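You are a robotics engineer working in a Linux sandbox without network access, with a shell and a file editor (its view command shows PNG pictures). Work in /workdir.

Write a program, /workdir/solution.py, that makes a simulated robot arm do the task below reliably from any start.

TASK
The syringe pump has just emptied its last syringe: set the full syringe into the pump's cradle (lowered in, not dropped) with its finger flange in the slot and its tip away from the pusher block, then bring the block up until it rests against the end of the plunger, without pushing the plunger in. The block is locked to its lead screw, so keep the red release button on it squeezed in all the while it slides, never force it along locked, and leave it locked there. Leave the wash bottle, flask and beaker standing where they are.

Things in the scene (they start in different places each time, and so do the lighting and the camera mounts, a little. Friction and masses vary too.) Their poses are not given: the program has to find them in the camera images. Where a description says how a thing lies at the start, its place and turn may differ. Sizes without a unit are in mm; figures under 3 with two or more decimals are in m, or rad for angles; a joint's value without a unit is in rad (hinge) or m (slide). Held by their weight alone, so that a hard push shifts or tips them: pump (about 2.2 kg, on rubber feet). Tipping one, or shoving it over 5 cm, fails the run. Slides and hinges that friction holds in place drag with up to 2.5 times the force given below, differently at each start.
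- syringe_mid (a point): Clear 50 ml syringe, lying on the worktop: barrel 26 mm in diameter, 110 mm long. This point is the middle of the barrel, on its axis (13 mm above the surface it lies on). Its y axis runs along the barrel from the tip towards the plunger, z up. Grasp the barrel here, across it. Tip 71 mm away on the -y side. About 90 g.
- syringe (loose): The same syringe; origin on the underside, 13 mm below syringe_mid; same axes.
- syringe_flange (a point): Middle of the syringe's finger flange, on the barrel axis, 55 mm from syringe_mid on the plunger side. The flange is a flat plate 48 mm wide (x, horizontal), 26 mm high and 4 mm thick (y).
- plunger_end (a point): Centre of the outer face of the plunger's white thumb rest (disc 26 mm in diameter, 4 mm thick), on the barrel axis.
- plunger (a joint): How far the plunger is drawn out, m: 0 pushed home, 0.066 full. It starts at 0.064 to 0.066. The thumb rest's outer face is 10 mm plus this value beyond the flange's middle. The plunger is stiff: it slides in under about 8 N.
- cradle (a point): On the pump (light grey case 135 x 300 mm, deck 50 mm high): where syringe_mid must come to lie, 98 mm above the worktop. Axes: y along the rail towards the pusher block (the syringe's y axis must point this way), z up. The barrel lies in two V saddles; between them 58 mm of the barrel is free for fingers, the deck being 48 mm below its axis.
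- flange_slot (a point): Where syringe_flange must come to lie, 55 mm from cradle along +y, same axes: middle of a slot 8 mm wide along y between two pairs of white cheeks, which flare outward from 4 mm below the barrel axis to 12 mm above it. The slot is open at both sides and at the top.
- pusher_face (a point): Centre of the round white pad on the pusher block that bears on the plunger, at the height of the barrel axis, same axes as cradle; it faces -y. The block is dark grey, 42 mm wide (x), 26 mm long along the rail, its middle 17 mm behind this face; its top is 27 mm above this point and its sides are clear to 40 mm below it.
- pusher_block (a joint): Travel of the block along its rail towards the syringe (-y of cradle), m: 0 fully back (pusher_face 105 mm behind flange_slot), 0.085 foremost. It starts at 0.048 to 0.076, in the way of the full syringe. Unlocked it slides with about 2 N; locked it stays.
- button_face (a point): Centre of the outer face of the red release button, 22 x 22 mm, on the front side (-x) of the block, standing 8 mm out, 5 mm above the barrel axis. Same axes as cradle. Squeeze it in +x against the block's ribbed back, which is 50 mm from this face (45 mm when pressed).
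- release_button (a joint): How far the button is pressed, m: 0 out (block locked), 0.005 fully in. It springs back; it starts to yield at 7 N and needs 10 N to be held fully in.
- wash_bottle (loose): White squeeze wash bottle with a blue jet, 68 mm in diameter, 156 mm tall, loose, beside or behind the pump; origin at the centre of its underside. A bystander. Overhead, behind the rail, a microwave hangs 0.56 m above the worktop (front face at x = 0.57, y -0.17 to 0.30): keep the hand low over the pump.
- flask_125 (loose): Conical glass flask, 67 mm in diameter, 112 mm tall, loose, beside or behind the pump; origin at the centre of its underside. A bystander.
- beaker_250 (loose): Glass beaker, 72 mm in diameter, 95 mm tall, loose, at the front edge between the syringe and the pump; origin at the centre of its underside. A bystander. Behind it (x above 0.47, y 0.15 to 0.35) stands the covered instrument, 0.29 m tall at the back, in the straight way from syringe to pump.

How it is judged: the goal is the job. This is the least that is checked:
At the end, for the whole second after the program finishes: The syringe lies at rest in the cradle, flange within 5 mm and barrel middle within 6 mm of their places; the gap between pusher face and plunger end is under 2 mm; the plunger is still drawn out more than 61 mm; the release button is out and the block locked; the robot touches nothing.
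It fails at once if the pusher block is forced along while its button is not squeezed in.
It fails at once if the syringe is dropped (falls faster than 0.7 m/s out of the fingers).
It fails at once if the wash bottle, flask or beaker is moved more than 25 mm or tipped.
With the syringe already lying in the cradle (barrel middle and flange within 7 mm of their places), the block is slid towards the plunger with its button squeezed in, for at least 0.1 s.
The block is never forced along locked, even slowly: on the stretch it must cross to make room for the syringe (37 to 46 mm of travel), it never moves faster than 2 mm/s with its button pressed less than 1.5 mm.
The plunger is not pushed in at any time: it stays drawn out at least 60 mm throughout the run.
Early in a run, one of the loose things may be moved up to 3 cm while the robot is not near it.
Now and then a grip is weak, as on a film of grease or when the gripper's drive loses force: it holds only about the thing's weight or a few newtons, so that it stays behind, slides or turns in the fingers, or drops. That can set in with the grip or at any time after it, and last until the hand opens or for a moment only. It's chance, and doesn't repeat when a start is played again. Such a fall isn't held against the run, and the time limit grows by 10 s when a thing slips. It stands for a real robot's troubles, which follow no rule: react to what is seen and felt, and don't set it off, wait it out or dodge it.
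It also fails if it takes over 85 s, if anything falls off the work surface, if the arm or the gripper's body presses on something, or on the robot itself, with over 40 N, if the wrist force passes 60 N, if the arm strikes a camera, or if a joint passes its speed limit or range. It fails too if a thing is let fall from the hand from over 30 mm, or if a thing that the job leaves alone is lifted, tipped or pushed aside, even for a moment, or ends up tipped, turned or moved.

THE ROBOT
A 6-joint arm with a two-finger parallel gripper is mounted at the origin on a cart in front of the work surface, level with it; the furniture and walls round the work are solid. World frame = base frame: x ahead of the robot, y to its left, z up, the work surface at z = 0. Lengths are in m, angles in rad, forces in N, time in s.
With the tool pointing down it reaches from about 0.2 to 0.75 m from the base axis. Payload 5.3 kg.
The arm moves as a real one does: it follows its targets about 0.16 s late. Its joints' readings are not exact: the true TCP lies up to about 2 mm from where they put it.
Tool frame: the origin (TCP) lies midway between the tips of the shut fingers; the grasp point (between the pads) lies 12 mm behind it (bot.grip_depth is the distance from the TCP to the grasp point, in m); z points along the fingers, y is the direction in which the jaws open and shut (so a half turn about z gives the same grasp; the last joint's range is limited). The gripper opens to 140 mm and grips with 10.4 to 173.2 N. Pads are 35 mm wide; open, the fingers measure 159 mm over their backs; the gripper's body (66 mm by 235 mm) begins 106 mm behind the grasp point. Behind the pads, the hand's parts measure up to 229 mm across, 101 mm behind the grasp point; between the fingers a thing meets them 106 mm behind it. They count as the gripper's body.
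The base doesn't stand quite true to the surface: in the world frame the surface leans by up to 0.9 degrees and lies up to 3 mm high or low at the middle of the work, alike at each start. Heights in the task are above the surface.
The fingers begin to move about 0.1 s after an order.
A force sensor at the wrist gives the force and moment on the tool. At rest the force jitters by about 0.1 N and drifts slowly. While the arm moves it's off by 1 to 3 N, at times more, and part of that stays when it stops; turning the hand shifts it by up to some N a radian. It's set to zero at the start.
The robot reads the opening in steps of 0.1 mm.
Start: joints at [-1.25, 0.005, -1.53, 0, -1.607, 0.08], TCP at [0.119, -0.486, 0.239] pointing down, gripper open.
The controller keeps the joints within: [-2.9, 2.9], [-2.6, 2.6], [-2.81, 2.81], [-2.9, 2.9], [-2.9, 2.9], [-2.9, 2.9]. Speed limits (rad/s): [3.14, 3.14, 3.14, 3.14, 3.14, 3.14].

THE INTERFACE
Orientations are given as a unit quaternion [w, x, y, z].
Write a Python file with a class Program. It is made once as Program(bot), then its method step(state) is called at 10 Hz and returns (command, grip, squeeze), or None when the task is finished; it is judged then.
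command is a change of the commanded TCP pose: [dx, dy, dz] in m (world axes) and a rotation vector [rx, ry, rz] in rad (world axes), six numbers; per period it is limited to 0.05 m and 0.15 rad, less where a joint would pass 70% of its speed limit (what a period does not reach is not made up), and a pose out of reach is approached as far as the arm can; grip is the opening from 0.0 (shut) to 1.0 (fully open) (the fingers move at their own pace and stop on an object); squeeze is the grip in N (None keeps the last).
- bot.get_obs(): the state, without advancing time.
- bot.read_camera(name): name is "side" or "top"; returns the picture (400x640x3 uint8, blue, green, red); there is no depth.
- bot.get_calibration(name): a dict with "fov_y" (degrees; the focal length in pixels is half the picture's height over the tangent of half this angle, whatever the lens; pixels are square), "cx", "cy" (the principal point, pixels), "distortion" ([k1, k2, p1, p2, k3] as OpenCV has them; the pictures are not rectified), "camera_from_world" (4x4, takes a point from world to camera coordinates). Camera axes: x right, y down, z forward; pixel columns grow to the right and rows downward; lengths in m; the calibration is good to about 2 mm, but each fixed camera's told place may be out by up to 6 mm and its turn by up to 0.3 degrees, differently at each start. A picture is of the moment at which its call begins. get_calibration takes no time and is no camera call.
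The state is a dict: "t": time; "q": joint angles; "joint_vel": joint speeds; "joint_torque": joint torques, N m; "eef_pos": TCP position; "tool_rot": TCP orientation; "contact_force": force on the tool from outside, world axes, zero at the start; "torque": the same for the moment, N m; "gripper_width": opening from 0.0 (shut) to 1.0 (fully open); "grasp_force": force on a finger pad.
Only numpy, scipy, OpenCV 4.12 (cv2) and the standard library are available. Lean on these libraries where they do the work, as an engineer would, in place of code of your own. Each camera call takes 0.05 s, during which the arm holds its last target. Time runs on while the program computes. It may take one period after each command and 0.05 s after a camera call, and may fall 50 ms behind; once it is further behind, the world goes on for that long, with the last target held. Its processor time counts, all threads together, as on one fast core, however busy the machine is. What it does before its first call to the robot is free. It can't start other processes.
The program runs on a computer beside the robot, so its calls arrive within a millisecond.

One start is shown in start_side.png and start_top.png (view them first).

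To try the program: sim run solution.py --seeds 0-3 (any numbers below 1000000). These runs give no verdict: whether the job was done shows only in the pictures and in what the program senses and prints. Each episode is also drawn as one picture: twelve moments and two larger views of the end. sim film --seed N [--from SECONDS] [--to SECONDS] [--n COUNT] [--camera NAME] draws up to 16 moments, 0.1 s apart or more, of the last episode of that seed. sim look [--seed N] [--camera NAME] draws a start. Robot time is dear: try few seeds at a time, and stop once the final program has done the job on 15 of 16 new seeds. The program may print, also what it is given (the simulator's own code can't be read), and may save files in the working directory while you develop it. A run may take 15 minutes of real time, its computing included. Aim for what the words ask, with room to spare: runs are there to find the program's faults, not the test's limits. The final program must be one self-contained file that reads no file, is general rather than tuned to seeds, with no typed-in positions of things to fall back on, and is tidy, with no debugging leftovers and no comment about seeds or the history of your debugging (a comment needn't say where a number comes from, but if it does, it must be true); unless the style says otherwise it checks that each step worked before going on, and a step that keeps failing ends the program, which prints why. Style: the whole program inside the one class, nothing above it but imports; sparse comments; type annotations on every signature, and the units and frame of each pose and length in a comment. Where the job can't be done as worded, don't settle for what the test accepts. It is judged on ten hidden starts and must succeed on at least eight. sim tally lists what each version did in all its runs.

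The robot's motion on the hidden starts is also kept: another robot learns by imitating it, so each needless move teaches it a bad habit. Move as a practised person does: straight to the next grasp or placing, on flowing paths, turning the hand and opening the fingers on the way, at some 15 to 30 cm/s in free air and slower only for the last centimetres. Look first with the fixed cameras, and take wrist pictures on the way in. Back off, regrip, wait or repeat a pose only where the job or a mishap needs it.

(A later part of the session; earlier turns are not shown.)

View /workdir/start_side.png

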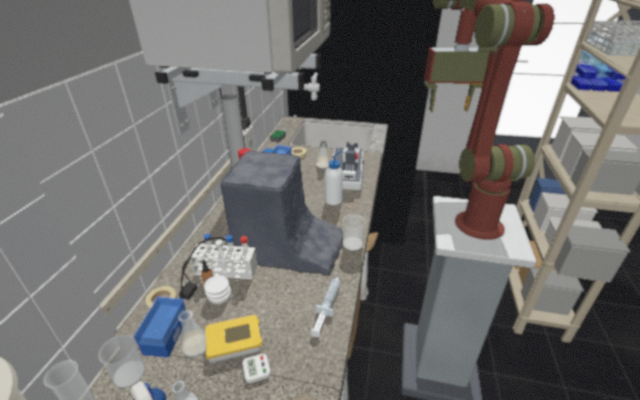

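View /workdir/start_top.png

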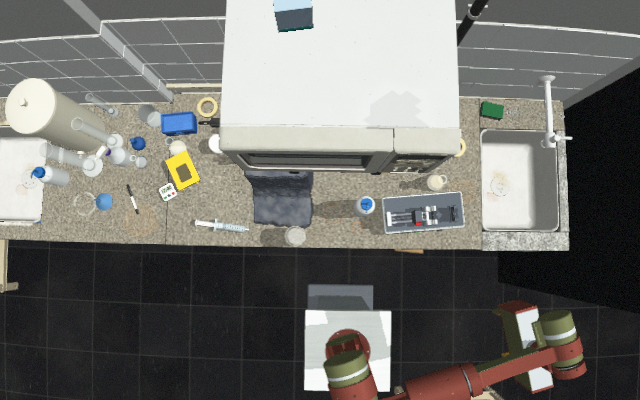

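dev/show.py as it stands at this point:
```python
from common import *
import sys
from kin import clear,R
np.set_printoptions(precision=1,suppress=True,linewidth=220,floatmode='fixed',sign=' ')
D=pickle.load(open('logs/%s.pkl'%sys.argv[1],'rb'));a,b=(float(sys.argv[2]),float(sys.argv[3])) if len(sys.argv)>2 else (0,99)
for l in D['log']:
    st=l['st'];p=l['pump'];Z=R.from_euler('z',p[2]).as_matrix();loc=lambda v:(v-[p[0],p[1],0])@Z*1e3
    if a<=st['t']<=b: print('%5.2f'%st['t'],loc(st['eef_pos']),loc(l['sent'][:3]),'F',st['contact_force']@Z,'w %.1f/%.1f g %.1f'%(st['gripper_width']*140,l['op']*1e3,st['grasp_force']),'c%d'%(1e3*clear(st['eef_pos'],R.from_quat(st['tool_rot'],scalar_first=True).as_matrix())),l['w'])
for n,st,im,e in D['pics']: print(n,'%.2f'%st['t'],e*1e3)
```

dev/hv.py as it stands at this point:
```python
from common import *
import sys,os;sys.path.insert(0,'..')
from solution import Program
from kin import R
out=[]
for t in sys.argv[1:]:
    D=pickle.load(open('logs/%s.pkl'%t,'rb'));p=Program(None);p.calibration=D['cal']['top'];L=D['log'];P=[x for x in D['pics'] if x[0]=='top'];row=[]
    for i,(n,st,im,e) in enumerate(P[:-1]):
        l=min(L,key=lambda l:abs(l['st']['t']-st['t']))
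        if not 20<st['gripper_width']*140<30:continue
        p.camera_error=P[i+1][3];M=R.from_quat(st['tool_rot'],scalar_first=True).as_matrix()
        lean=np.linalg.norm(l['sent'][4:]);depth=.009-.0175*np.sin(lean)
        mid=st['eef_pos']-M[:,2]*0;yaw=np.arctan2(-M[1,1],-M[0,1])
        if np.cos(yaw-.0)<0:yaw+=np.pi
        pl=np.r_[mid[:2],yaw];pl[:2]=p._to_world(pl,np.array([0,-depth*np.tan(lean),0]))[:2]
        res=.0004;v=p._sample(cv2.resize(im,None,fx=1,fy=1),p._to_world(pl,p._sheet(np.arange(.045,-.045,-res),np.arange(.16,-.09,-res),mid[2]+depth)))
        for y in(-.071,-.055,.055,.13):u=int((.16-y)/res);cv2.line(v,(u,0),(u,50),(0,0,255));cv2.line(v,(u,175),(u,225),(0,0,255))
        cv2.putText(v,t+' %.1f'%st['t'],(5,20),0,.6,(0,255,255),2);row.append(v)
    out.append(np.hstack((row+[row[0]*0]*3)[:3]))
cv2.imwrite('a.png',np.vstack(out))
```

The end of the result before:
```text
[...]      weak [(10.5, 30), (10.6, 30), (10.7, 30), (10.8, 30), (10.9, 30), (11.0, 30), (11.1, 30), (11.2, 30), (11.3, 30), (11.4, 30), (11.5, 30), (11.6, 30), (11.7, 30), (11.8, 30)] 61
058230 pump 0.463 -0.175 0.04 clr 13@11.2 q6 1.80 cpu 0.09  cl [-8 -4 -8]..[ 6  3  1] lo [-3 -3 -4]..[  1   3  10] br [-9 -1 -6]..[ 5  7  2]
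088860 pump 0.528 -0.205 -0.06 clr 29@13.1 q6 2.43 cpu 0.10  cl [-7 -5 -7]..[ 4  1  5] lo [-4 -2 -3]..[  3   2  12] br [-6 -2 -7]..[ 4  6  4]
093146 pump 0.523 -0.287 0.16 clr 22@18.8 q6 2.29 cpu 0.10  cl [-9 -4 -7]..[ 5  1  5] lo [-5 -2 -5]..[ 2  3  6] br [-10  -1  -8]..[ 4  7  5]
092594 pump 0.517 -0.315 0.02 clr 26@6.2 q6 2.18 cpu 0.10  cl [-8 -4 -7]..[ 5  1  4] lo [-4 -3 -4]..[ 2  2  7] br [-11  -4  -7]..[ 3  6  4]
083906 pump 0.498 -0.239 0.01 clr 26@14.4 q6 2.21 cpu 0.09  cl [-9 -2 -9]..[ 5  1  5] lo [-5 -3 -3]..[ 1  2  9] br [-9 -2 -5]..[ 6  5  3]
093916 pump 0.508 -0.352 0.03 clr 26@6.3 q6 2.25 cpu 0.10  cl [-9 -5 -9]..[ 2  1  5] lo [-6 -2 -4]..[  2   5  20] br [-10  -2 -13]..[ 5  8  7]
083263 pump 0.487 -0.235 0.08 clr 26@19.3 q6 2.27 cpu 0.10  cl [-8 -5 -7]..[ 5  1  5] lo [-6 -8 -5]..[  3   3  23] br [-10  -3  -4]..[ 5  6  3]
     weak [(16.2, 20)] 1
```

```bash
cd /workdir/dev; ls ../pics | tail -20; python3 show.py 083263 8.8 11.5|grep -v ^top;python3 show.py 083263 19 28|grep -v ^top; python3 show.py 093916 15 24.5|grep -v ^top | cut -c1-125; python3 hv.py 093916 083263
```

```bash
cd /workdir; cp pics/film_*_23.png dev/b.png
```

View /workdir/dev/b.png

View /workdir/dev/a.png

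```text
film_29_3.png
film_29_4.png
film_29_5.png
film_29_6.png
film_29_7.png
film_41_21.png
film_41_22.png
film_41_23.png
film_41_24.png
film_41_25.png
film_41_26.png
film_41_27.png
film_41_28.png
film_41_29.png
film_41_30.png
film_41_31.png
film_41_32.png
film_9_5.png
look_1.png
part_0_2.png
 8.85 [   3.9  661.5  171.8] [   2.5  660.4  102.4] F [-1.1  0.7  0.8] w 52.0/52.0 g 0.0 c160 _load_syringe/_pick/_go
 9.00 [   3.5  662.7  139.1] [   2.5  660.1   80.9] F [-1.8 -0.5 -0.3] w 52.0/52.0 g 0.0 c162 _load_syringe/_pick/_go
 9.10 [   4.0  663.3  119.4] [   2.5  659.7   62.1] F [-1.6 -0.8  0.1] w 52.0/52.0 g 0.0 c162 _load_syringe/_pick/_go
 9.20 [   3.9  663.3   98.3] [   2.5  659.1   45.8] F [-0.3  0.9 -1.2] w 52.0/52.0 g 0.0 c162 _load_syringe/_pick/_go
 9.30 [   3.7  663.2   78.5] [   2.5  658.6   31.7] F [-0.6 -0.7 -0.6] w 52.0/52.0 g 0.0 c164 _load_syringe/_pick/_go
 9.40 [   3.5  663.1   61.0] [   2.5  658.3   19.9] F [-1.1 -0.4 -0.2] w 52.0/52.0 g 0.0 c166 _load_syringe/_pick/_go
 9.50 [   3.5  662.7   45.6] [   2.5  658.2   12.1] F [-0.8 -0.2 -0.3] w 52.0/52.0 g 0.0 c170 _load_syringe/_pick/_wait
 9.60 [   3.4  661.4   31.2] [   2.5  658.2    8.3] F [-1.4  0.1 -1.1] w 52.0/52.0 g 0.0 c175 _load_syringe/_pick/_wait
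 9.70 [   2.6  660.2   19.9] [   2.5  658.2    6.4] F [-1.7 -0.2 -1.7] w 52.0/52.0 g 0.0 c179 _load_syringe/_pick/_wait
 9.80 [   2.1  659.5   12.9] [   2.5  658.2    6.4] F [-0.9 -0.8 -1.0] w 52.0/52.0 g 0.0 c182 _load_syringe/_pick/_wait
 9.90 [   1.9  659.2    9.3] [   2.5  658.2    6.4] F [-0.5 -0.4 -1.2] w 52.0/0.0 g 0.0 c183 _load_syringe/_pick/_wait
10.00 [   1.9  659.0    7.8] [   2.5  658.2    6.4] F [-1.0 -0.4 -0.6] w 52.0/0.0 g 0.0 c184 _load_syringe/_pick/_wait
10.10 [   1.9  658.9    7.4] [   2.5  658.2    6.4] F [-1.2 -0.2 -0.4] w 33.5/0.0 g 0.0 c184 _load_syringe/_pick/_wait
10.20 [   2.1  658.8    7.3] [   2.5  658.2    6.4] F [-1.7  0.1  0.5] w 25.5/0.0 g 34.9 c184 _load_syringe/_pick/_wait
10.30 [ -0.8 660.5   7.3] [ -0.6 660.0  13.1] F [-1.6  0.2  0.3] w 25.5/0.0 g 34.9 c184 _load_syringe/_carry/_go
10.45 [ -0.5 660.2   7.3] [ -0.6 660.0  26.5] F [-1.2 -0.0 -0.4] w 25.7/0.0 g 14.3 c184 _load_syringe/_carry/_go
10.55 [ -1.1 659.5   7.3] [ -0.6 660.0  46.5] F [ 0.0  1.0 -1.9] w 25.7/0.0 g 14.3 c183 _load_syringe/_carry/_go
10.65 [ -4.0 656.4  13.8] [ -0.6 660.0  73.2] F [-2.3 -1.2 -4.6] w 25.7/0.0 g 14.3 c180 _load_syringe/_carry/_go
10.75 [ -2.9 657.3  32.1] [ -0.6 660.0  99.9] F [-0.9  0.5 -1.3] w 24.5/0.0 g 13.6 c173 _load_syringe/_carry/_go
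10.85 [ -1.8 658.1  55.8] [ -0.6 660.0  99.9] F [-0.6 -0.6 -0.3] w 3.4/52.0 g 0.0 c166 _load_syringe/_stand_back/_wait
10.95 [ -0.9 658.9  79.6] [ -0.6 660.0  99.9] F [-0.4  0.2  2.5] w 0.4/52.0 g 0.0 c162 _load_syringe/_stand_back/_wait
11.05 [ -0.6 659.1  91.5] [ -0.6 660.0 107.4] F [-1.1 -0.5  1.2] w 18.9/52.0 g 0.0 c161 _load_syringe/_stand_back/_go
11.15 [ -1.0 658.6  96.3] [ -0.6 660.0 122.4] F [-1.7 -0.6 -0.9] w 44.9/52.0 g 0.0 c161 _load_syringe/_stand_back/_go
11.25 [ -1.2 658.5 103.1] [ -0.6 660.0 144.9] F [-1.3 -0.6 -1.8] w 51.1/52.0 g 0.0 c161 _load_syringe/_stand_back/_go
11.35 [ -0.8 658.7 116.1] [ -0.6 660.0 175.0] F [-0.6 -0.4 -1.4] w 51.9/52.0 g 0.0 c161 _load_syringe/_stand_back/_go
11.45 [ -0.4 659.1 135.8] [   3.0  659.7  197.5] F [-1.8 -1.1 -1.6] w 52.0/52.0 g 0.0 c161 _load_syringe/_stand_back/_go
19.05 [-38.7  49.0 221.2] [-41.7 -13.9 216.0] F [-0.5 -2.5 -1.9] w 25.3/0.0 g 35.0 c40 _load_syringe/_carry/_go
19.20 [-41.7  14.2 220.7] [-39.1 -32.2 208.1] F [-2.1 -1.6 -0.3] w 25.3/0.0 g 35.0 c31 _load_syringe/_carry/_go
19.30 [-42.2  -5.2 218.3] [-34.0 -45.4 196.1] F [-0.5 -1.7 -0.6] w 25.3/0.0 g 35.0 c26 _load_syringe/_carry/_go
19.40 [-42.7 -22.0 212.4] [-26.4 -53.5 180.2] F [-2.2 -2.5 -0.1] w 25.3/0.0 g 35.0 c30 _load_syringe/_carry/_go
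19.50 [-39.5 -36.1 202.4] [-20.7 -59.6 166.5] F [-1.9 -1.6  0.2] w 25.3/0.0 g 35.0 c38 _load_syringe/_seat/_go
19.60 [-33.4 -46.6 189.0] [-16.9 -63.7 155.1] F [-1.0 -2.1 -1.1] w 25.3/0.0 g 35.0 c43 _load_syringe/_seat/_go
19.70 [-26.1 -54.5 175.0] [-14.5 -65.8 145.8] F [-1.0 -1.0 -1.4] w 25.3/0.0 g 35.0 c46 _load_syringe/_seat/_go
19.85 [-19.0 -61.6 158.9] [-14.6 -65.8 138.8] F [-1.0 -0.2 -1.9] w 25.3/0.0 g 35.0 c48 _load_syringe/_seat/_go
19.95 [-14.9 -65.2 152.5] [-14.6 -65.8 131.8] F [-1.3 -0.4 -2.1] w 25.3/0.0 g 35.0 c49 _load_syringe/_seat/_lower
20.05 [-12.4 -67.4 146.4] [-14.6 -65.8 124.8] F [-0.1 -0.6 -1.1] w 25.3/0.0 g 35.0 c51 _load_syringe/_seat/_lower
20.15 [-12.9 -67.2 138.3] [-14.6 -65.8 119.0] F [-0.7 -1.8 -1.7] w 25.3/0.0 g 35.0 c53 _load_syringe/_seat/_lower
20.25 [-13.6 -66.8 130.3] [-14.6 -65.8 114.9] F [-1.7 -0.6 -1.1] w 25.3/0.0 g 35.0 c53 _load_syringe/_seat/_lower
20.35 [-14.1 -66.5 123.4] [-14.6 -65.8 112.0] F [-1.2 -1.0 -1.3] w 25.3/0.0 g 35.0 c53 _load_syringe/_seat/_lower
20.45 [-14.5 -66.3 118.2] [-14.6 -65.8 110.0] F [-0.6 -0.4 -1.0] w 25.3/0.0 g 35.0 c53 _load_syringe/_seat/_lower
20.55 [-14.6 -66.3 114.5] [-14.6 -65.8 108.6] F [-0.7 -1.0 -0.9] w 25.3/0.0 g 35.0 c53 _load_syringe/_seat/_lower
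20.65 [-14.7 -66.3 111.9] [-14.6 -65.8 107.2] F [-1.1 -0.5 -1.2] w 25.3/0.0 g 35.0 c53 _load_syringe/_seat/_lower
20.75 [-14.7 -66.3 110.1] [-14.6 -65.8 105.8] F [-1.1 -1.0 -0.9] w 25.3/0.0 g 35.0 c53 _load_syringe/_seat/_lower
20.85 [-14.7 -66.3 108.5] [-14.6 -65.8 104.4] F [-1.1 -0.7 -1.2] w 25.3/0.0 g 35.0 c53 _load_syringe/_seat/_lower
20.95 [-14.7 -66.3 107.1] [-14.6 -65.8 103.0] F [-1.1 -0.5 -1.0] w 25.3/0.0 g 35.0 c53 _load_syringe/_seat/_lower
21.05 [-14.7 -66.3 105.6] [-14.6 -65.8 101.6] F [-1.0 -0.7 -1.4] w 25.3/0.0 g 35.0 c53 _load_syringe/_seat/_lower
21.15 [-14.8 -66.3 104.2] [-14.6 -65.8 100.2] F [-1.2 -1.0 -1.5] w 25.3/0.0 g 35.0 c53 _load_syringe/_seat/_lower
21.25 [-14.8 -66.3 102.8] [-14.6 -65.8  98.8] F [-1.0 -0.4 -1.2] w 25.3/0.0 g 35.0 c53 _load_syringe/_seat/_lower
21.35 [-14.8 -66.3 101.4] [-14.6 -65.8  97.4] F [-1.4 -0.7 -0.7] w 25.3/0.0 g 35.0 c53 _load_syringe/_seat/_lower
21.45 [-14.9 -66.2 100.4] [-14.7 -65.8  96.0] F [-3.6 -1.2  6.2] w 25.3/0.0 g 35.0 c53 _load_syringe/_seat/_lower
21.55 [-14.8 -66.4  99.1] [-14.8 -65.8  94.6] F [-3.8 -2.2  4.5] w 25.7/0.0 g 12.0 c53 _load_syringe/_seat/_lower
21.65 [-14.8 -66.4  97.6] [-14.8 -65.8  93.2] F [-4.0 -2.1  4.7] w 25.7/0.0 g 12.0 c53 _load_syringe/_seat/_lower
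21.75 [-14.9 -66.4  96.1] [-14.9 -65.8  92.3] F [-3.9 -1.6  5.2] w 25.7/0.0 g 12.0 c53 _load_syringe/_seat/_lower
21.85 [-15.1 -66.6  95.6] [-14.9 -65.8  93.8] F [-5.5  0.3 16.5] w 25.7/0.0 g 12.0 c54 _load_syringe/_seat/_centre_flange/_feel
21.95 [-15.1 -66.6  95.5] [-14.9 -65.8  95.3] F [-6.3  2.0 22.6] w 25.5/0.0 g 35.0 c54 _load_syringe/_seat/_centre_flange/_feel
22.05 [-15.1 -66.6  95.5] [-14.9 -65.8  96.8] F [-6.4  2.1 22.6] w 25.5/0.0 g 35.0 c54 _load_syringe/_seat/_centre_flange/_feel
22.15 [-15.1 -66.6  95.5] [-14.9 -65.8  98.3] F [-6.3  2.1 22.5] w 25.5/0.0 g 35.0 c54 _load_syringe/_seat/_centre_flange/_feel
22.25 [-15.1 -66.6  95.5] [-14.9 -65.8  99.8] F [-6.3  2.1 22.6] w 25.5/0.0 g 35.0 c54 _load_syringe/_seat/_centre_flange/_feel
22.35 [-15.1 -66.6  95.5] [-14.9 -65.8 101.3] F [-6.4  2.1 22.5] w 25.5/0.0 g 35.0 c54 _load_syringe/_seat/_centre_flange/_feel
22.45 [-15.1 -66.6  95.6] [-14.9 -65.8 102.8] F [-4.3  0.3 17.1] w 25.5/0.0 g 35.0 c54 _load_syringe/_seat/_centre_flange/_feel
22.55 [-15.2 -66.5  95.8] [-14.9 -65.8 104.3] F [-1.2 -1.4  5.5] w 25.5/0.0 g 35.0 c54 _load_syringe/_seat/_centre_flange/_feel
22.65 [-15.5 -66.3  96.3] [-14.9 -65.8 105.8] F [ 0.2 -1.1 -0.8] w 25.5/0.0 g 35.0 c54 _load_syringe/_seat/_centre_flange/_feel
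22.75 [-16.5 -65.5  98.2] [-16.5 -65.5  98.2] F [-1.0 -0.4 -1.3] w 25.5/0.0 g 35.0 c54 _load_syringe/_seat/_centre_flange/_wait
22.85 [-16.3 -65.6  99.6] [-16.5 -65.5  98.2] F [-0.5 -1.2 -0.7] w 25.5/0.0 g 35.0 c54 _load_syringe/_seat/_centre_flange/_wait
22.95 [-16.3 -65.6  99.6] [-16.5 -65.5  98.2] F [-0.9 -1.0 -0.8] w 25.5/0.0 g 35.0 c54 _load_syringe/_seat/_centre_flange/_wait
23.05 [-16.8 -65.6  99.5] [-16.5 -65.5  98.2] F [-1.7 -0.6 -0.9] w 25.5/0.0 g 35.0 c54 _load_syringe/_seat/_centre_flange/_wait
23.15 [-16.5 -66.0  99.2] [-16.5 -65.0  98.2] F [-1.0 -1.1 -1.0] w 25.5/0.0 g 35.0 c54 _load_syringe/_seat/_centre_flange/_feel
23.25 [-16.6 -66.1  99.1] [-16.5 -64.5  98.2] F [-0.9 -0.8 -1.1] w 25.5/0.0 g 35.0 c54 _load_syringe/_seat/_centre_flange/_feel
23.35 [-16.8 -65.9  99.0] [-16.5 -64.0  98.2] F [-0.9 -0.7 -1.3] w 25.5/0.0 g 35.0 c54 _load_syringe/_seat/_centre_flange/_feel
23.45 [-17.1 -65.7  98.9] [-16.5 -63.5  98.2] F [-0.7 -1.2 -1.6] w 25.5/0.0 g 35.0 c54 _load_syringe/_seat/_centre_flange/_feel
23.55 [-17.2 -65.6  98.9] [-16.5 -63.0  98.2] F [-0.1 -1.5 -1.3] w 25.5/0.0 g 35.0 c54 _load_syringe/_seat/_centre_flange/_feel
23.65 [-17.2 -65.6  98.9] [-16.5 -62.5  98.2] F [ 0.7 -1.5 -1.4] w 25.5/0.0 g 35.0 c54 _load_syringe/_seat/_centre_flange/_feel
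23.75 [-17.3 -65.5  98.9] [-16.5 -62.0  98.2] F [ 1.9 -1.7 -1.3] w 25.5/0.0 g 35.0 c54 _load_syringe/_seat/_centre_flange/_feel
23.85 [-17.3 -65.1  98.9] [-16.5 -61.5  98.2] F [ 1.5 -1.5 -1.1] w 25.5/0.0 g 35.0 c54 _load_syringe/_seat/_centre_flange/_feel
23.95 [-17.3 -64.1  98.8] [-16.5 -62.0  98.2] F [ 0.9 -4.5 -1.2] w 25.5/0.0 g 35.0 c53 _load_syringe/_seat/_centre_flange/_feel
24.05 [-17.2 -64.0  99.0] [-16.5 -62.5  98.2] F [-1.4 -8.1 -1.3] w 25.5/0.0 g 35.0 c53 _load_syringe/_seat/_centre_flange/_feel
24.15 [-17.2 -64.1  99.0] [-16.5 -63.0  98.2] F [-1.4 -7.8 -1.1] w 25.5/0.0 g 35.0 c53 _load_syringe/_seat/_centre_flange/_feel
24.25 [-17.2 -64.1  99.0] [-16.5 -63.5  98.2] F [-1.5 -7.8 -1.2] w 25.5/0.0 g 35.0 c53 _load_syringe/_seat/_centre_flange/_feel
24.35 [-17.2 -64.1  99.0] [-16.5 -64.0  98.2] F [-1.5 -7.8 -1.2] w 25.5/0.0 g 35.0 c53 _load_syringe/_seat/_centre_flange/_feel
24.45 [-17.2 -64.1  99.0] [-16.5 -64.5  98.2] F [-1.5 -7.8 -1.1] w 25.5/0.0 g 35.0 c53 _load_syringe/_seat/_centre_flange/_feel
24.55 [-17.2 -64.1  99.0] [-16.5 -65.0  98.2] F [-1.5 -7.8 -1.1] w 25.5/0.0 g 35.0 c53 _load_syringe/_seat/_centre_flange/_feel
24.65 [-17.2 -64.1  99.0] [-16.5 -65.5  98.2] F [-1.5 -7.7 -1.1] w 25.5/0.0 g 35.0 c53 _load_syringe/_seat/_centre_flange/_feel
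24.75 [-17.2 -64.1  99.0] [-16.5 -66.0  98.2] F [-1.4 -7.8 -1.1] w 25.5/0.0 g 35.0 c53 _load_syringe/_seat/_centre_flange/_feel
24.85 [-17.2 -64.1  99.0] [-16.5 -66.5  98.2] F [-1.0 -7.9 -1.3] w 25.5/0.0 g 35.0 c53 _load_syringe/_seat/_centre_flange/_feel
24.95 [-17.2 -64.1  99.0] [-16.5 -67.0  98.2] F [-0.7 -7.8 -1.4] w 25.5/0.0 g 35.0 c53 _load_syringe/_seat/_centre_flange/_feel
25.05 [-17.2 -64.1  99.0] [-16.5 -67.5  98.2] F [-0.5 -7.8 -1.2] w 25.5/0.0 g 35.0 c53 _load_syringe/_seat/_centre_flange/_feel
25.15 [-17.2 -64.1  99.0] [-16.5 -68.0  98.2] F [-0.5 -7.7 -2.1] w 25.5/0.0 g 35.0 c53 _load_syringe/_seat/_centre_flange/_feel
25.25 [-16.9 -64.2  99.3] [-16.5 -68.5  98.2] F [-1.1 -2.5 -1.9] w 25.5/0.0 g 35.0 c53 _load_syringe/_seat/_centre_flange/_feel
25.35 [-16.1 -65.5 100.0] [-16.5 -69.0  98.2] F [-1.6 -0.7 -1.1] w 25.5/0.0 g 35.0 c54 _load_syringe/_seat/_centre_flange/_feel
25.45 [-15.6 -67.2 100.0] [-16.5 -69.5  98.2] F [-1.7 -1.0 -1.5] w 25.5/0.0 g 35.0 c55 _load_syringe/_seat/_centre_flange/_feel
25.55 [-15.3 -68.2  99.3] [-16.5 -67.5  98.2] F [-1.7  2.4 -0.8] w 25.5/0.0 g 35.0 c56 _load_syringe/_seat/_centre_flange/_wait
25.65 [-15.1 -68.3  98.7] [-16.5 -67.5  98.2] F [-0.6  2.5 -0.8] w 25.5/0.0 g 35.0 c56 _load_syringe/_seat/_centre_flange/_wait
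25.75 [-15.3 -68.2  98.6] [-16.5 -67.5  98.2] F [-1.0  1.0 -1.2] w 25.5/0.0 g 35.0 c56 _load_syringe/_seat/_centre_flange/_wait
25.85 [-15.4 -68.1  98.6] [-16.5 -67.5  98.2] F [-1.0 -0.4 -1.4] w 25.5/0.0 g 35.0 c56 _load_syringe/_seat/_centre_flange/_wait
25.95 [-15.5 -68.0  98.7] [-16.5 -67.5  98.2] F [-1.2 -0.8 -1.4] w 25.5/0.0 g 35.0 c56 _load_syringe/_seat/_centre_flange/_wait
26.05 [-15.7 -67.9  98.7] [-16.5 -67.5  98.2] F [-1.2 -0.8 -1.2] w 25.5/0.0 g 35.0 c56 _load_syringe/_seat/_centre_flange/_wait
26.15 [-15.8 -67.9  98.7] [-16.5 -67.5  98.2] F [-1.3 -0.9 -1.1] w 25.5/0.0 g 35.0 c56 _load_syringe/_seat/_centre_flange/_wait
26.25 [-15.9 -67.8  98.7] [-16.5 -67.5  98.2] F [-1.2 -1.0 -1.0] w 25.5/0.0 g 35.0 c56 _load_syringe/_seat/_centre_flange/_wait
26.35 [-15.9 -67.8  98.7] [-16.5 -67.5  96.8] F [-1.2 -0.9 -1.1] w 25.5/0.0 g 35.0 c56 _load_syringe/_seat/_lower
26.45 [-15.9 -67.8  98.7] [-16.5 -67.5  95.4] F [-1.2 -0.8 -1.0] w 25.7/0.0 g 12.0 c56 _load_syringe/_seat/_lower
26.55 [-15.9 -67.8  98.7] [-16.5 -67.5  94.0] F [-1.3 -0.9 -1.0] w 25.7/0.0 g 12.0 c56 _load_syringe/_seat/_lower
26.65 [-15.9 -67.8  98.7] [-16.5 -67.5  92.6] F [-1.4 -0.8 -1.0] w 25.7/0.0 g 12.0 c56 _load_syringe/_seat/_lower
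26.75 [-16.8 -67.1  97.6] [-16.5 -67.5  91.2] F [-1.2 -0.5 -0.4] w 25.7/0.0 g 12.0 c56 _load_syringe/_seat/_lower
26.85 [-16.0 -67.7  96.4] [-16.4 -67.5  90.3] F [ 2.7 -0.0  5.3] w 25.7/0.0 g 12.0 c56 _load_syringe/_seat/_lower
26.95 [-15.3 -68.1  95.5] [-15.3 -68.1  95.5] F [  2.6   2.7  17.3] w 25.7/60.0 g 12.0 c56 _load_syringe/_seat/_open/_wait
27.05 [-15.3 -68.1  95.5] [-15.3 -68.1  95.5] F [  1.8   3.4  19.7] w 25.7/60.0 g 12.0 c56 _load_syringe/_seat/_open/_wait
27.15 [-16.0 -68.4  94.3] [-15.3 -68.1 100.5] F [-0.7 -0.9  0.1] w 44.2/60.0 g 0.0 c56 _bring_block_up/_go
27.25 [-16.2 -68.4  93.9] [-15.3 -68.1 110.5] F [-1.1 -1.1 -0.5] w 58.1/60.0 g 0.0 c56 _bring_block_up/_go
27.35 [-17.0 -67.7  96.2] [-15.3 -68.1 125.5] F [-2.1 -0.6 -1.9] w 59.7/60.0 g 0.0 c56 _bring_block_up/_go
27.45 [-17.2 -67.7 102.8] [-15.4 -60.8 140.9] F [-1.2 -0.7 -1.4] w 59.9/76.0 g 0.0 c56 _bring_block_up/_grip_block/_go
27.55 [-17.3 -67.5 114.4] [-15.5 -46.3 151.5] F [-0.9 -1.4 -1.5] w 60.0/76.0 g 0.0 c56 _bring_block_up/_grip_block/_go
27.65 [-18.6 -65.8 129.6] [-15.7 -24.4 157.6] F [-1.3 -3.3  0.6] w 72.7/76.0 g 0.0 c56 _bring_block_up/_grip_block/_go
27.75 [-19.0 -55.7 141.9] [-16.0   4.7 158.9] F [-0.8 -1.3  1.3] w 75.6/76.0 g 0.0 c53 _bring_block_up/_grip_block/_go
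27.85 [-19.2 -37.6 149.8] [-16.3  33.8 160.3] F [-1.0 -2.9  2.0] w 75.9/76.0 g 0.0 c50 _bring_block_up/_grip_block/_go
27.95 [-19.0 -13.0 153.9] [-16.6  62.9 161.7] F [-0.2  0.1  0.4] w 76.0/76.0 g 0.0 c47 _bring_block_up/_grip_block/_go
15.05 [-33.6 -53.6 176.4] [-15.3 -65.7 144.5] F [ 0.8 -0.8 -1.5] w 25.5/0.0 g 35.0 c111 _load_syringe/_seat/_go
15.20 [-23.5 -61.7 159.5] [-15.2 -65.7 137.5] F [-0.4  1.0 -0.7] w 25.5/0.0 g 35.0 c115 _load_syringe/_seat/_go
15.30 [-19.3 -65.1 151.1] [-15.2 -65.7 130.5] F [ 0.5  0.8 -1.8] w 25.5/0.0 g 35.0 c116 _load_syringe/_seat/_lower
15.40 [-15.3 -68.3 145.7] [-15.2 -65.7 123.5] F [ 1.0  0.5  0.3] w 25.5/0.0 g 35.0 c117 _load_syringe/_seat/_lower
15.50 [-14.6 -68.9 138.2] [-15.2 -65.7 117.7] F [ 0.3  0.2 -0.6] w 25.5/0.0 g 35.0 c117 _load_syringe/_seat/_lower
15.60 [-15.2 -68.4 129.8] [-15.2 -65.7 113.6] F [ 0.7  0.4 -0.8] w 25.5/0.0 g 35.0 c118 _load_syringe/_seat/_lower
15.70 [-15.8 -67.9 122.5] [-15.2 -65.7 110.7] F [ 0.4  0.6 -2.3] w 25.5/0.0 g 35.0 c118 _load_syringe/_seat/_lower
15.80 [-15.9 -67.5 117.0] [-15.2 -65.7 108.7] F [ 0.1  1.2 -1.0] w 25.5/0.0 g 35.0 c118 _load_syringe/_seat/_lower
15.90 [-15.7 -66.9 113.2] [-15.2 -65.7 107.3] F [ 0.3  0.9 -0.8] w 25.5/0.0 g 35.0 c118 _load_syringe/_seat/_lower
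16.00 [-15.5 -66.6 110.6] [-15.2 -65.7 105.9] F [ 0.6  1.0 -0.9] w 25.5/0.0 g 35.0 c117 _load_syringe/_seat/_lower
16.10 [-15.4 -66.4 108.8] [-15.2 -65.7 104.5] F [ 0.2  0.1 -1.0] w 25.5/0.0 g 35.0 c117 _load_syringe/_seat/_lower
16.20 [-15.3 -66.2 107.2] [-15.2 -65.7 103.1] F [ 0.4  1.5 -0.1] w 25.5/0.0 g 35.0 c117 _load_syringe/_seat/_lower
16.30 [-15.4 -65.8 105.9] [-15.2 -65.6 101.7] F [ 0.4  4.3  2.5] w 25.5/0.0 g 35.0 c117 _load_syringe/_seat/_lower
16.40 [-15.3 -65.7 104.6] [-15.2 -65.5 100.3] F [ 0.5  4.9  3.2] w 25.7/0.0 g 12.0 c117 _load_syringe/_seat/_lower
16.50 [-15.3 -65.7 103.1] [-15.2 -65.4  98.9] F [ 0.4  5.2  3.6] w 25.7/0.0 g 12.0 c117 _load_syringe/_seat/_lower
16.60 [-15.3 -65.7 101.6] [-15.2 -65.3  97.5] F [ 0.5  5.1  3.4] w 25.7/0.0 g 12.0 c117 _load_syringe/_seat/_lower
16.70 [-15.1 -65.9 100.3] [-15.2 -65.2  96.1] F [-0.7  2.4  3.5] w 25.7/0.0 g 12.0 c118 _load_syringe/_seat/_lower
16.80 [-15.0 -66.1  99.0] [-15.2 -65.2  94.7] F [-1.0  0.4  4.6] w 25.7/0.0 g 12.0 c118 _load_syringe/_seat/_lower
16.90 [-15.0 -66.1  98.2] [-15.2 -65.2  96.2] F [-4.0  0.7 13.9] w 25.7/0.0 g 12.0 c118 _load_syringe/_seat/_centre_flange/_f
17.00 [-15.1 -66.1  98.0] [-15.2 -65.2  97.7] F [-6.2  0.8 19.6] w 25.5/0.0 g 35.0 c118 _load_syringe/_seat/_centre_flange/_f
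17.10 [-15.1 -66.1  98.0] [-15.2 -65.2  99.2] F [-6.1  0.9 19.5] w 25.5/0.0 g 35.0 c118 _load_syringe/_seat/_centre_flange/_f
17.20 [-15.1 -66.1  98.0] [-15.2 -65.2 100.7] F [-6.2  1.0 19.5] w 25.5/0.0 g 35.0 c118 _load_syringe/_seat/_centre_flange/_f
17.30 [-15.1 -66.1  98.0] [-15.2 -65.2 102.2] F [-6.2  0.9 19.5] w 25.5/0.0 g 35.0 c118 _load_syringe/_seat/_centre_flange/_f
17.40 [-15.1 -66.1  98.0] [-15.2 -65.2 103.7] F [-6.4  0.9 19.5] w 25.5/0.0 g 35.0 c118 _load_syringe/_seat/_centre_flange/_f
17.50 [-15.1 -66.1  98.0] [-15.2 -65.2 105.2] F [-5.1 -0.3 15.9] w 25.5/0.0 g 35.0 c118 _load_syringe/_seat/_centre_flange/_f
17.60 [-15.1 -66.0  98.3] [-15.2 -65.2 106.7] F [-1.6 -1.3  6.2] w 25.5/0.0 g 35.0 c118 _load_syringe/_seat/_centre_flange/_f
17.70 [-15.5 -65.6  98.9] [-15.2 -65.2 108.2] F [ 0.2  0.2 -1.1] w 25.5/0.0 g 35.0 c118 _load_syringe/_seat/_centre_flange/_f
17.80 [-16.3 -65.0 100.8] [-16.3 -65.0 100.8] F [ 0.2  1.2 -1.1] w 25.5/0.0 g 35.0 c118 _load_syringe/_seat/_centre_flange/_w
17.90 [-16.1 -65.2 102.4] [-16.3 -65.0 100.8] F [ 0.9  0.1 -0.4] w 25.5/0.0 g 35.0 c118 _load_syringe/_seat/_centre_flange/_w
18.00 [-16.1 -65.1 102.3] [-16.3 -65.0 100.8] F [ 0.2  0.8 -1.6] w 25.5/0.0 g 35.0 c118 _load_syringe/_seat/_centre_flange/_w
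18.10 [-16.1 -65.1 102.3] [-16.3 -65.0 100.8] F [ 1.1  0.1 -0.5] w 25.5/0.0 g 35.0 c118 _load_syringe/_seat/_centre_flange/_w
18.20 [-16.1 -65.1 101.2] [-16.3 -64.5 100.8] F [ 0.3  0.8 -1.1] w 25.5/0.0 g 35.0 c118 _load_syringe/_seat/_centre_flange/_f
18.30 [-16.3 -65.0 100.3] [-16.3 -64.0 100.8] F [ 0.1  0.8 -1.4] w 25.5/0.0 g 35.0 c118 _load_syringe/_seat/_centre_flange/_f
18.40 [-16.4 -64.9 100.5] [-16.3 -63.5 100.8] F [ 0.2  0.7 -1.2] w 25.5/0.0 g 35.0 c117 _load_syringe/_seat/_centre_flange/_f
18.50 [-16.6 -64.7 100.9] [-16.3 -63.0 100.8] F [ 0.2  0.7 -1.0] w 25.5/0.0 g 35.0 c117 _load_syringe/_seat/_centre_flange/_f
18.60 [-16.8 -64.6 101.1] [-16.3 -62.5 100.8] F [ 0.5  0.6 -0.8] w 25.5/0.0 g 35.0 c117 _load_syringe/_seat/_centre_flange/_f
18.70 [-17.1 -64.4 101.3] [-16.3 -62.0 100.8] F [ 0.6  0.7 -0.8] w 25.5/0.0 g 35.0 c117 _load_syringe/_seat/_centre_flange/_f
18.80 [-17.1 -63.9 101.3] [-16.3 -61.5 100.8] F [ 0.5  0.4 -0.6] w 25.5/0.0 g 35.0 c116 _load_syringe/_seat/_centre_flange/_f
18.90 [-16.9 -63.2 101.4] [-16.3 -61.0 100.8] F [ 0.6  0.6 -0.9] w 25.5/0.0 g 35.0 c115 _load_syringe/_seat/_centre_flange/_f
19.00 [-16.7 -62.5 101.3] [-16.3 -60.5 100.8] F [ 0.6  1.0 -1.4] w 25.5/0.0 g 35.0 c115 _load_syringe/_seat/_centre_flange/_f
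19.10 [-16.5 -61.9 101.3] [-16.3 -60.0 100.8] F [ 0.3  0.6 -1.2] w 25.5/0.0 g 35.0 c114 _load_syringe/_seat/_centre_flange/_f
19.20 [-16.4 -61.3 101.3] [-16.3 -59.5 100.8] F [ 0.3  0.7 -1.0] w 25.5/0.0 g 35.0 c113 _load_syringe/_seat/_centre_flange/_f
19.30 [-16.4 -60.7 101.3] [-16.3 -59.0 100.8] F [ 0.2  0.7 -0.9] w 25.5/0.0 g 35.0 c113 _load_syringe/_seat/_centre_flange/_f
19.40 [-16.4 -60.2 101.3] [-16.3 -58.5 100.8] F [ 0.3  0.9 -0.8] w 25.5/0.0 g 35.0 c112 _load_syringe/_seat/_centre_flange/_f
19.50 [-16.4 -59.7 101.3] [-16.3 -58.0 100.8] F [-0.0  0.5 -0.9] w 25.5/0.0 g 35.0 c112 _load_syringe/_seat/_centre_flange/_f
19.60 [-16.1 -58.8 101.2] [-16.3 -57.5 100.8] F [ 0.2  0.8 -0.9] w 25.5/0.0 g 35.0 c111 _load_syringe/_seat/_centre_flange/_f
19.70 [-16.1 -58.3 101.2] [-16.3 -57.0 100.8] F [ 0.0  0.4 -1.1] w 25.5/0.0 g 35.0 c111 _load_syringe/_seat/_centre_flange/_f
19.80 [-16.1 -57.8 101.2] [-16.3 -56.5 100.8] F [-0.2  0.4 -1.0] w 25.5/0.0 g 35.0 c110 _load_syringe/_seat/_centre_flange/_f
19.90 [-16.1 -57.3 101.2] [-16.3 -56.0 100.8] F [ 0.2  0.6 -0.8] w 25.5/0.0 g 35.0 c110 _load_syringe/_seat/_centre_flange/_f
20.00 [-16.0 -56.9 101.3] [-16.3 -56.5 100.8] F [ 0.2 -0.2 -0.3] w 25.5/0.0 g 35.0 c110 _load_syringe/_seat/_centre_flange/_f
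20.10 [-15.9 -56.8 101.4] [-16.3 -57.0 100.8] F [ 0.2 -1.0 -0.4] w 25.5/0.0 g 35.0 c109 _load_syringe/_seat/_centre_flange/_f
20.20 [-15.9 -56.8 101.4] [-16.3 -57.5 100.8] F [ 0.1 -1.1 -0.3] w 25.5/0.0 g 35.0 c109 _load_syringe/_seat/_centre_flange/_f
20.30 [-15.9 -56.8 101.4] [-16.3 -58.0 100.8] F [ 0.0 -1.0 -0.4] w 25.5/0.0 g 35.0 c109 _load_syringe/_seat/_centre_flange/_f
20.40 [-15.9 -56.8 101.4] [-16.3 -58.5 100.8] F [ 0.1 -1.0 -0.4] w 25.5/0.0 g 35.0 c109 _load_syringe/_seat/_centre_flange/_f
20.50 [-15.9 -56.8 101.4] [-16.3 -59.0 100.8] F [ 0.0 -1.0 -0.4] w 25.5/0.0 g 35.0 c109 _load_syringe/_seat/_centre_flange/_f
20.60 [-15.9 -56.8 101.4] [-16.3 -59.5 100.8] F [ 0.0 -0.8 -0.3] w 25.5/0.0 g 35.0 c109 _load_syringe/_seat/_centre_flange/_f
20.70 [-15.8 -56.8 101.5] [-16.3 -60.0 100.8] F [-0.2  0.4 -1.2] w 25.5/0.0 g 35.0 c109 _load_syringe/_seat/_centre_flange/_f
20.80 [-15.0 -57.5 102.6] [-16.3 -60.5 100.8] F [-0.3  0.8 -1.2] w 25.5/0.0 g 35.0 c109 _load_syringe/_seat/_centre_flange/_f
20.90 [-14.4 -58.7 103.1] [-16.3 -61.0 100.8] F [-0.2  0.1 -0.9] w 25.5/0.0 g 35.0 c110 _load_syringe/_seat/_centre_flange/_f
21.00 [-14.6 -59.9 102.5] [-16.3 -61.5 100.8] F [ 0.0  1.1 -0.8] w 25.5/0.0 g 35.0 c111 _load_syringe/_seat/_centre_flange/_f
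21.10 [-14.8 -60.9 101.9] [-16.3 -62.0 100.8] F [-0.0  1.1 -0.9] w 25.5/0.0 g 35.0 c112 _load_syringe/_seat/_centre_flange/_f
21.20 [-14.9 -61.8 101.5] [-16.3 -62.5 100.8] F [-0.0  0.9 -1.1] w 25.5/0.0 g 35.0 c113 _load_syringe/_seat/_centre_flange/_f
21.30 [-15.1 -62.5 101.3] [-16.3 -63.0 100.8] F [ 0.3  0.9 -0.9] w 25.5/0.0 g 35.0 c114 _load_syringe/_seat/_centre_flange/_f
21.40 [-15.7 -62.6 101.2] [-16.3 -63.5 100.8] F [ 0.1  0.9 -1.2] w 25.5/0.0 g 35.0 c115 _load_syringe/_seat/_centre_flange/_f
21.50 [-15.9 -63.0 101.1] [-16.3 -64.0 100.8] F [ 0.1  0.8 -1.1] w 25.5/0.0 g 35.0 c115 _load_syringe/_seat/_centre_flange/_f
21.60 [-16.0 -63.5 101.2] [-16.3 -64.5 100.8] F [ 0.3  0.9 -1.1] w 25.5/0.0 g 35.0 c116 _load_syringe/_seat/_centre_flange/_f
21.70 [-16.0 -63.9 101.2] [-16.3 -65.0 100.8] F [ 0.2  0.9 -1.0] w 25.5/0.0 g 35.0 c116 _load_syringe/_seat/_centre_flange/_f
21.80 [-16.0 -64.4 101.2] [-16.3 -65.5 100.8] F [ 0.0  0.6 -0.9] w 25.5/0.0 g 35.0 c117 _load_syringe/_seat/_centre_flange/_f
21.90 [-16.0 -64.9 101.2] [-16.3 -66.0 100.8] F [ 0.3  0.7 -0.8] w 25.5/0.0 g 35.0 c117 _load_syringe/_seat/_centre_flange/_f
22.00 [-16.1 -65.4 101.2] [-16.3 -66.5 100.8] F [-0.0  0.8 -1.1] w 25.5/0.0 g 35.0 c118 _load_syringe/_seat/_centre_flange/_f
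22.10 [-16.1 -65.8 101.2] [-16.3 -67.0 100.8] F [ 0.1  0.8 -1.0] w 25.5/0.0 g 35.0 c118 _load_syringe/_seat/_centre_flange/_f
22.20 [-16.1 -66.3 101.2] [-16.3 -67.5 100.8] F [ 0.3  0.6 -1.0] w 25.5/0.0 g 35.0 c119 _load_syringe/_seat/_centre_flange/_f
22.30 [-16.1 -66.8 101.2] [-16.3 -68.0 100.8] F [-0.0  0.8 -1.1] w 25.5/0.0 g 35.0 c119 _load_syringe/_seat/_centre_flange/_f
22.40 [-16.1 -67.3 101.2] [-16.3 -68.5 100.8] F [ 0.0  0.8 -1.1] w 25.5/0.0 g 35.0 c120 _load_syringe/_seat/_centre_flange/_f
22.50 [-16.1 -67.6 101.2] [-16.3 -63.2 100.8] F [ 0.5  2.9 -0.4] w 25.5/0.0 g 35.0 c120 _load_syringe/_seat/_centre_flange/_w
22.60 [-16.2 -67.7 101.2] [-16.3 -63.2 100.8] F [ 0.5  3.3 -0.1] w 25.5/0.0 g 35.0 c120 _load_syringe/_seat/_centre_flange/_w
22.70 [-16.2 -67.7 101.2] [-16.3 -63.2 100.8] F [ 1.4  2.7  0.7] w 25.5/0.0 g 35.0 c120 _load_syringe/_seat/_centre_flange/_w
22.80 [-17.2 -66.7  99.8] [-16.3 -63.2 100.8] F [-0.0  1.2 -1.0] w 25.5/0.0 g 35.0 c120 _load_syringe/_seat/_centre_flange/_w
22.90 [-18.0 -65.2  98.7] [-16.3 -63.2 100.8] F [ 0.3  0.8 -1.1] w 25.5/0.0 g 35.0 c120 _load_syringe/_seat/_centre_flange/_w
23.00 [-17.9 -64.2  99.3] [-16.3 -63.2 100.8] F [ 0.1  0.9 -0.9] w 25.5/0.0 g 35.0 c118 _load_syringe/_seat/_centre_flange/_w
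23.10 [-17.6 -63.4 100.1] [-16.3 -63.2 100.8] F [ 0.3  1.1 -0.8] w 25.5/0.0 g 35.0 c117 _load_syringe/_seat/_centre_flange/_w
23.20 [-17.3 -62.9 100.7] [-16.3 -63.2 100.8] F [-0.0  0.7 -0.7] w 25.5/0.0 g 35.0 c116 _load_syringe/_seat/_centre_flange/_w
23.30 [-17.1 -62.6 101.1] [-16.3 -63.2  99.4] F [ 0.0  0.5 -1.0] w 25.5/0.0 g 35.0 c116 _load_syringe/_seat/_lower
23.40 [-16.4 -63.0 101.1] [-16.3 -63.2  98.0] F [ 0.4  0.8 -0.3] w 25.7/0.0 g 12.0 c116 _load_syringe/_seat/_lower
23.50 [-16.2 -63.1 100.5] [-16.3 -63.2  96.6] F [ 0.5  1.1 -0.9] w 25.7/0.0 g 12.0 c116 _load_syringe/_seat/_lower
23.60 [-16.1 -63.1  99.6] [-16.3 -63.2  95.2] F [ 0.1  1.0 -1.2] w 25.7/0.0 g 12.0 c116 _load_syringe/_seat/_lower
23.70 [-16.2 -63.5  98.7] [-16.3 -63.2  93.8] F [-0.0  0.6 -0.7] w 25.7/0.0 g 12.0 c116 _load_syringe/_seat/_lower
23.80 [-16.2 -63.8  97.7] [-16.3 -63.2  92.4] F [ 0.1  0.5 -0.8] w 25.7/0.0 g 12.0 c116 _load_syringe/_seat/_lower
23.90 [-16.1 -63.8  96.8] [-16.3 -63.2  91.0] F [-1.2  0.9  1.4] w 25.7/0.0 g 12.0 c116 _load_syringe/_seat/_lower
24.00 [-16.2 -63.8  95.9] [-16.4 -63.2  90.1] F [-2.6  1.2  3.0] w 25.7/0.0 g 12.0 c116 _load_syringe/_seat/_lower
24.10 [-16.2 -63.8  94.9] [-16.4 -63.1  89.2] F [-3.1  2.4  2.6] w 25.7/0.0 g 12.0 c116 _load_syringe/_seat/_lower
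24.20 [-16.3 -63.7  94.0] [-16.5 -63.1  88.3] F [-2.9  3.5  3.8] w 25.7/0.0 g 12.0 c116 _load_syringe/_seat/_lower
24.30 [-16.3 -63.7  93.1] [-16.3 -63.7  93.1] F [-3.9  4.2  3.7] w 25.7/60.0 g 12.0 c117 _load_syringe/_seat/_open/_wait
24.40 [-16.5 -63.6  91.6] [-16.3 -63.7  93.1] F [-3.6  3.4  3.6] w 25.7/60.0 g 12.0 c117 _load_syringe/_seat/_open/_wait
24.50 [-16.5 -63.5  90.8] [-16.3 -63.7  98.1] F [-0.1  0.5 -0.1] w 44.3/60.0 g 0.0 c117 _bring_block_up/_go
```

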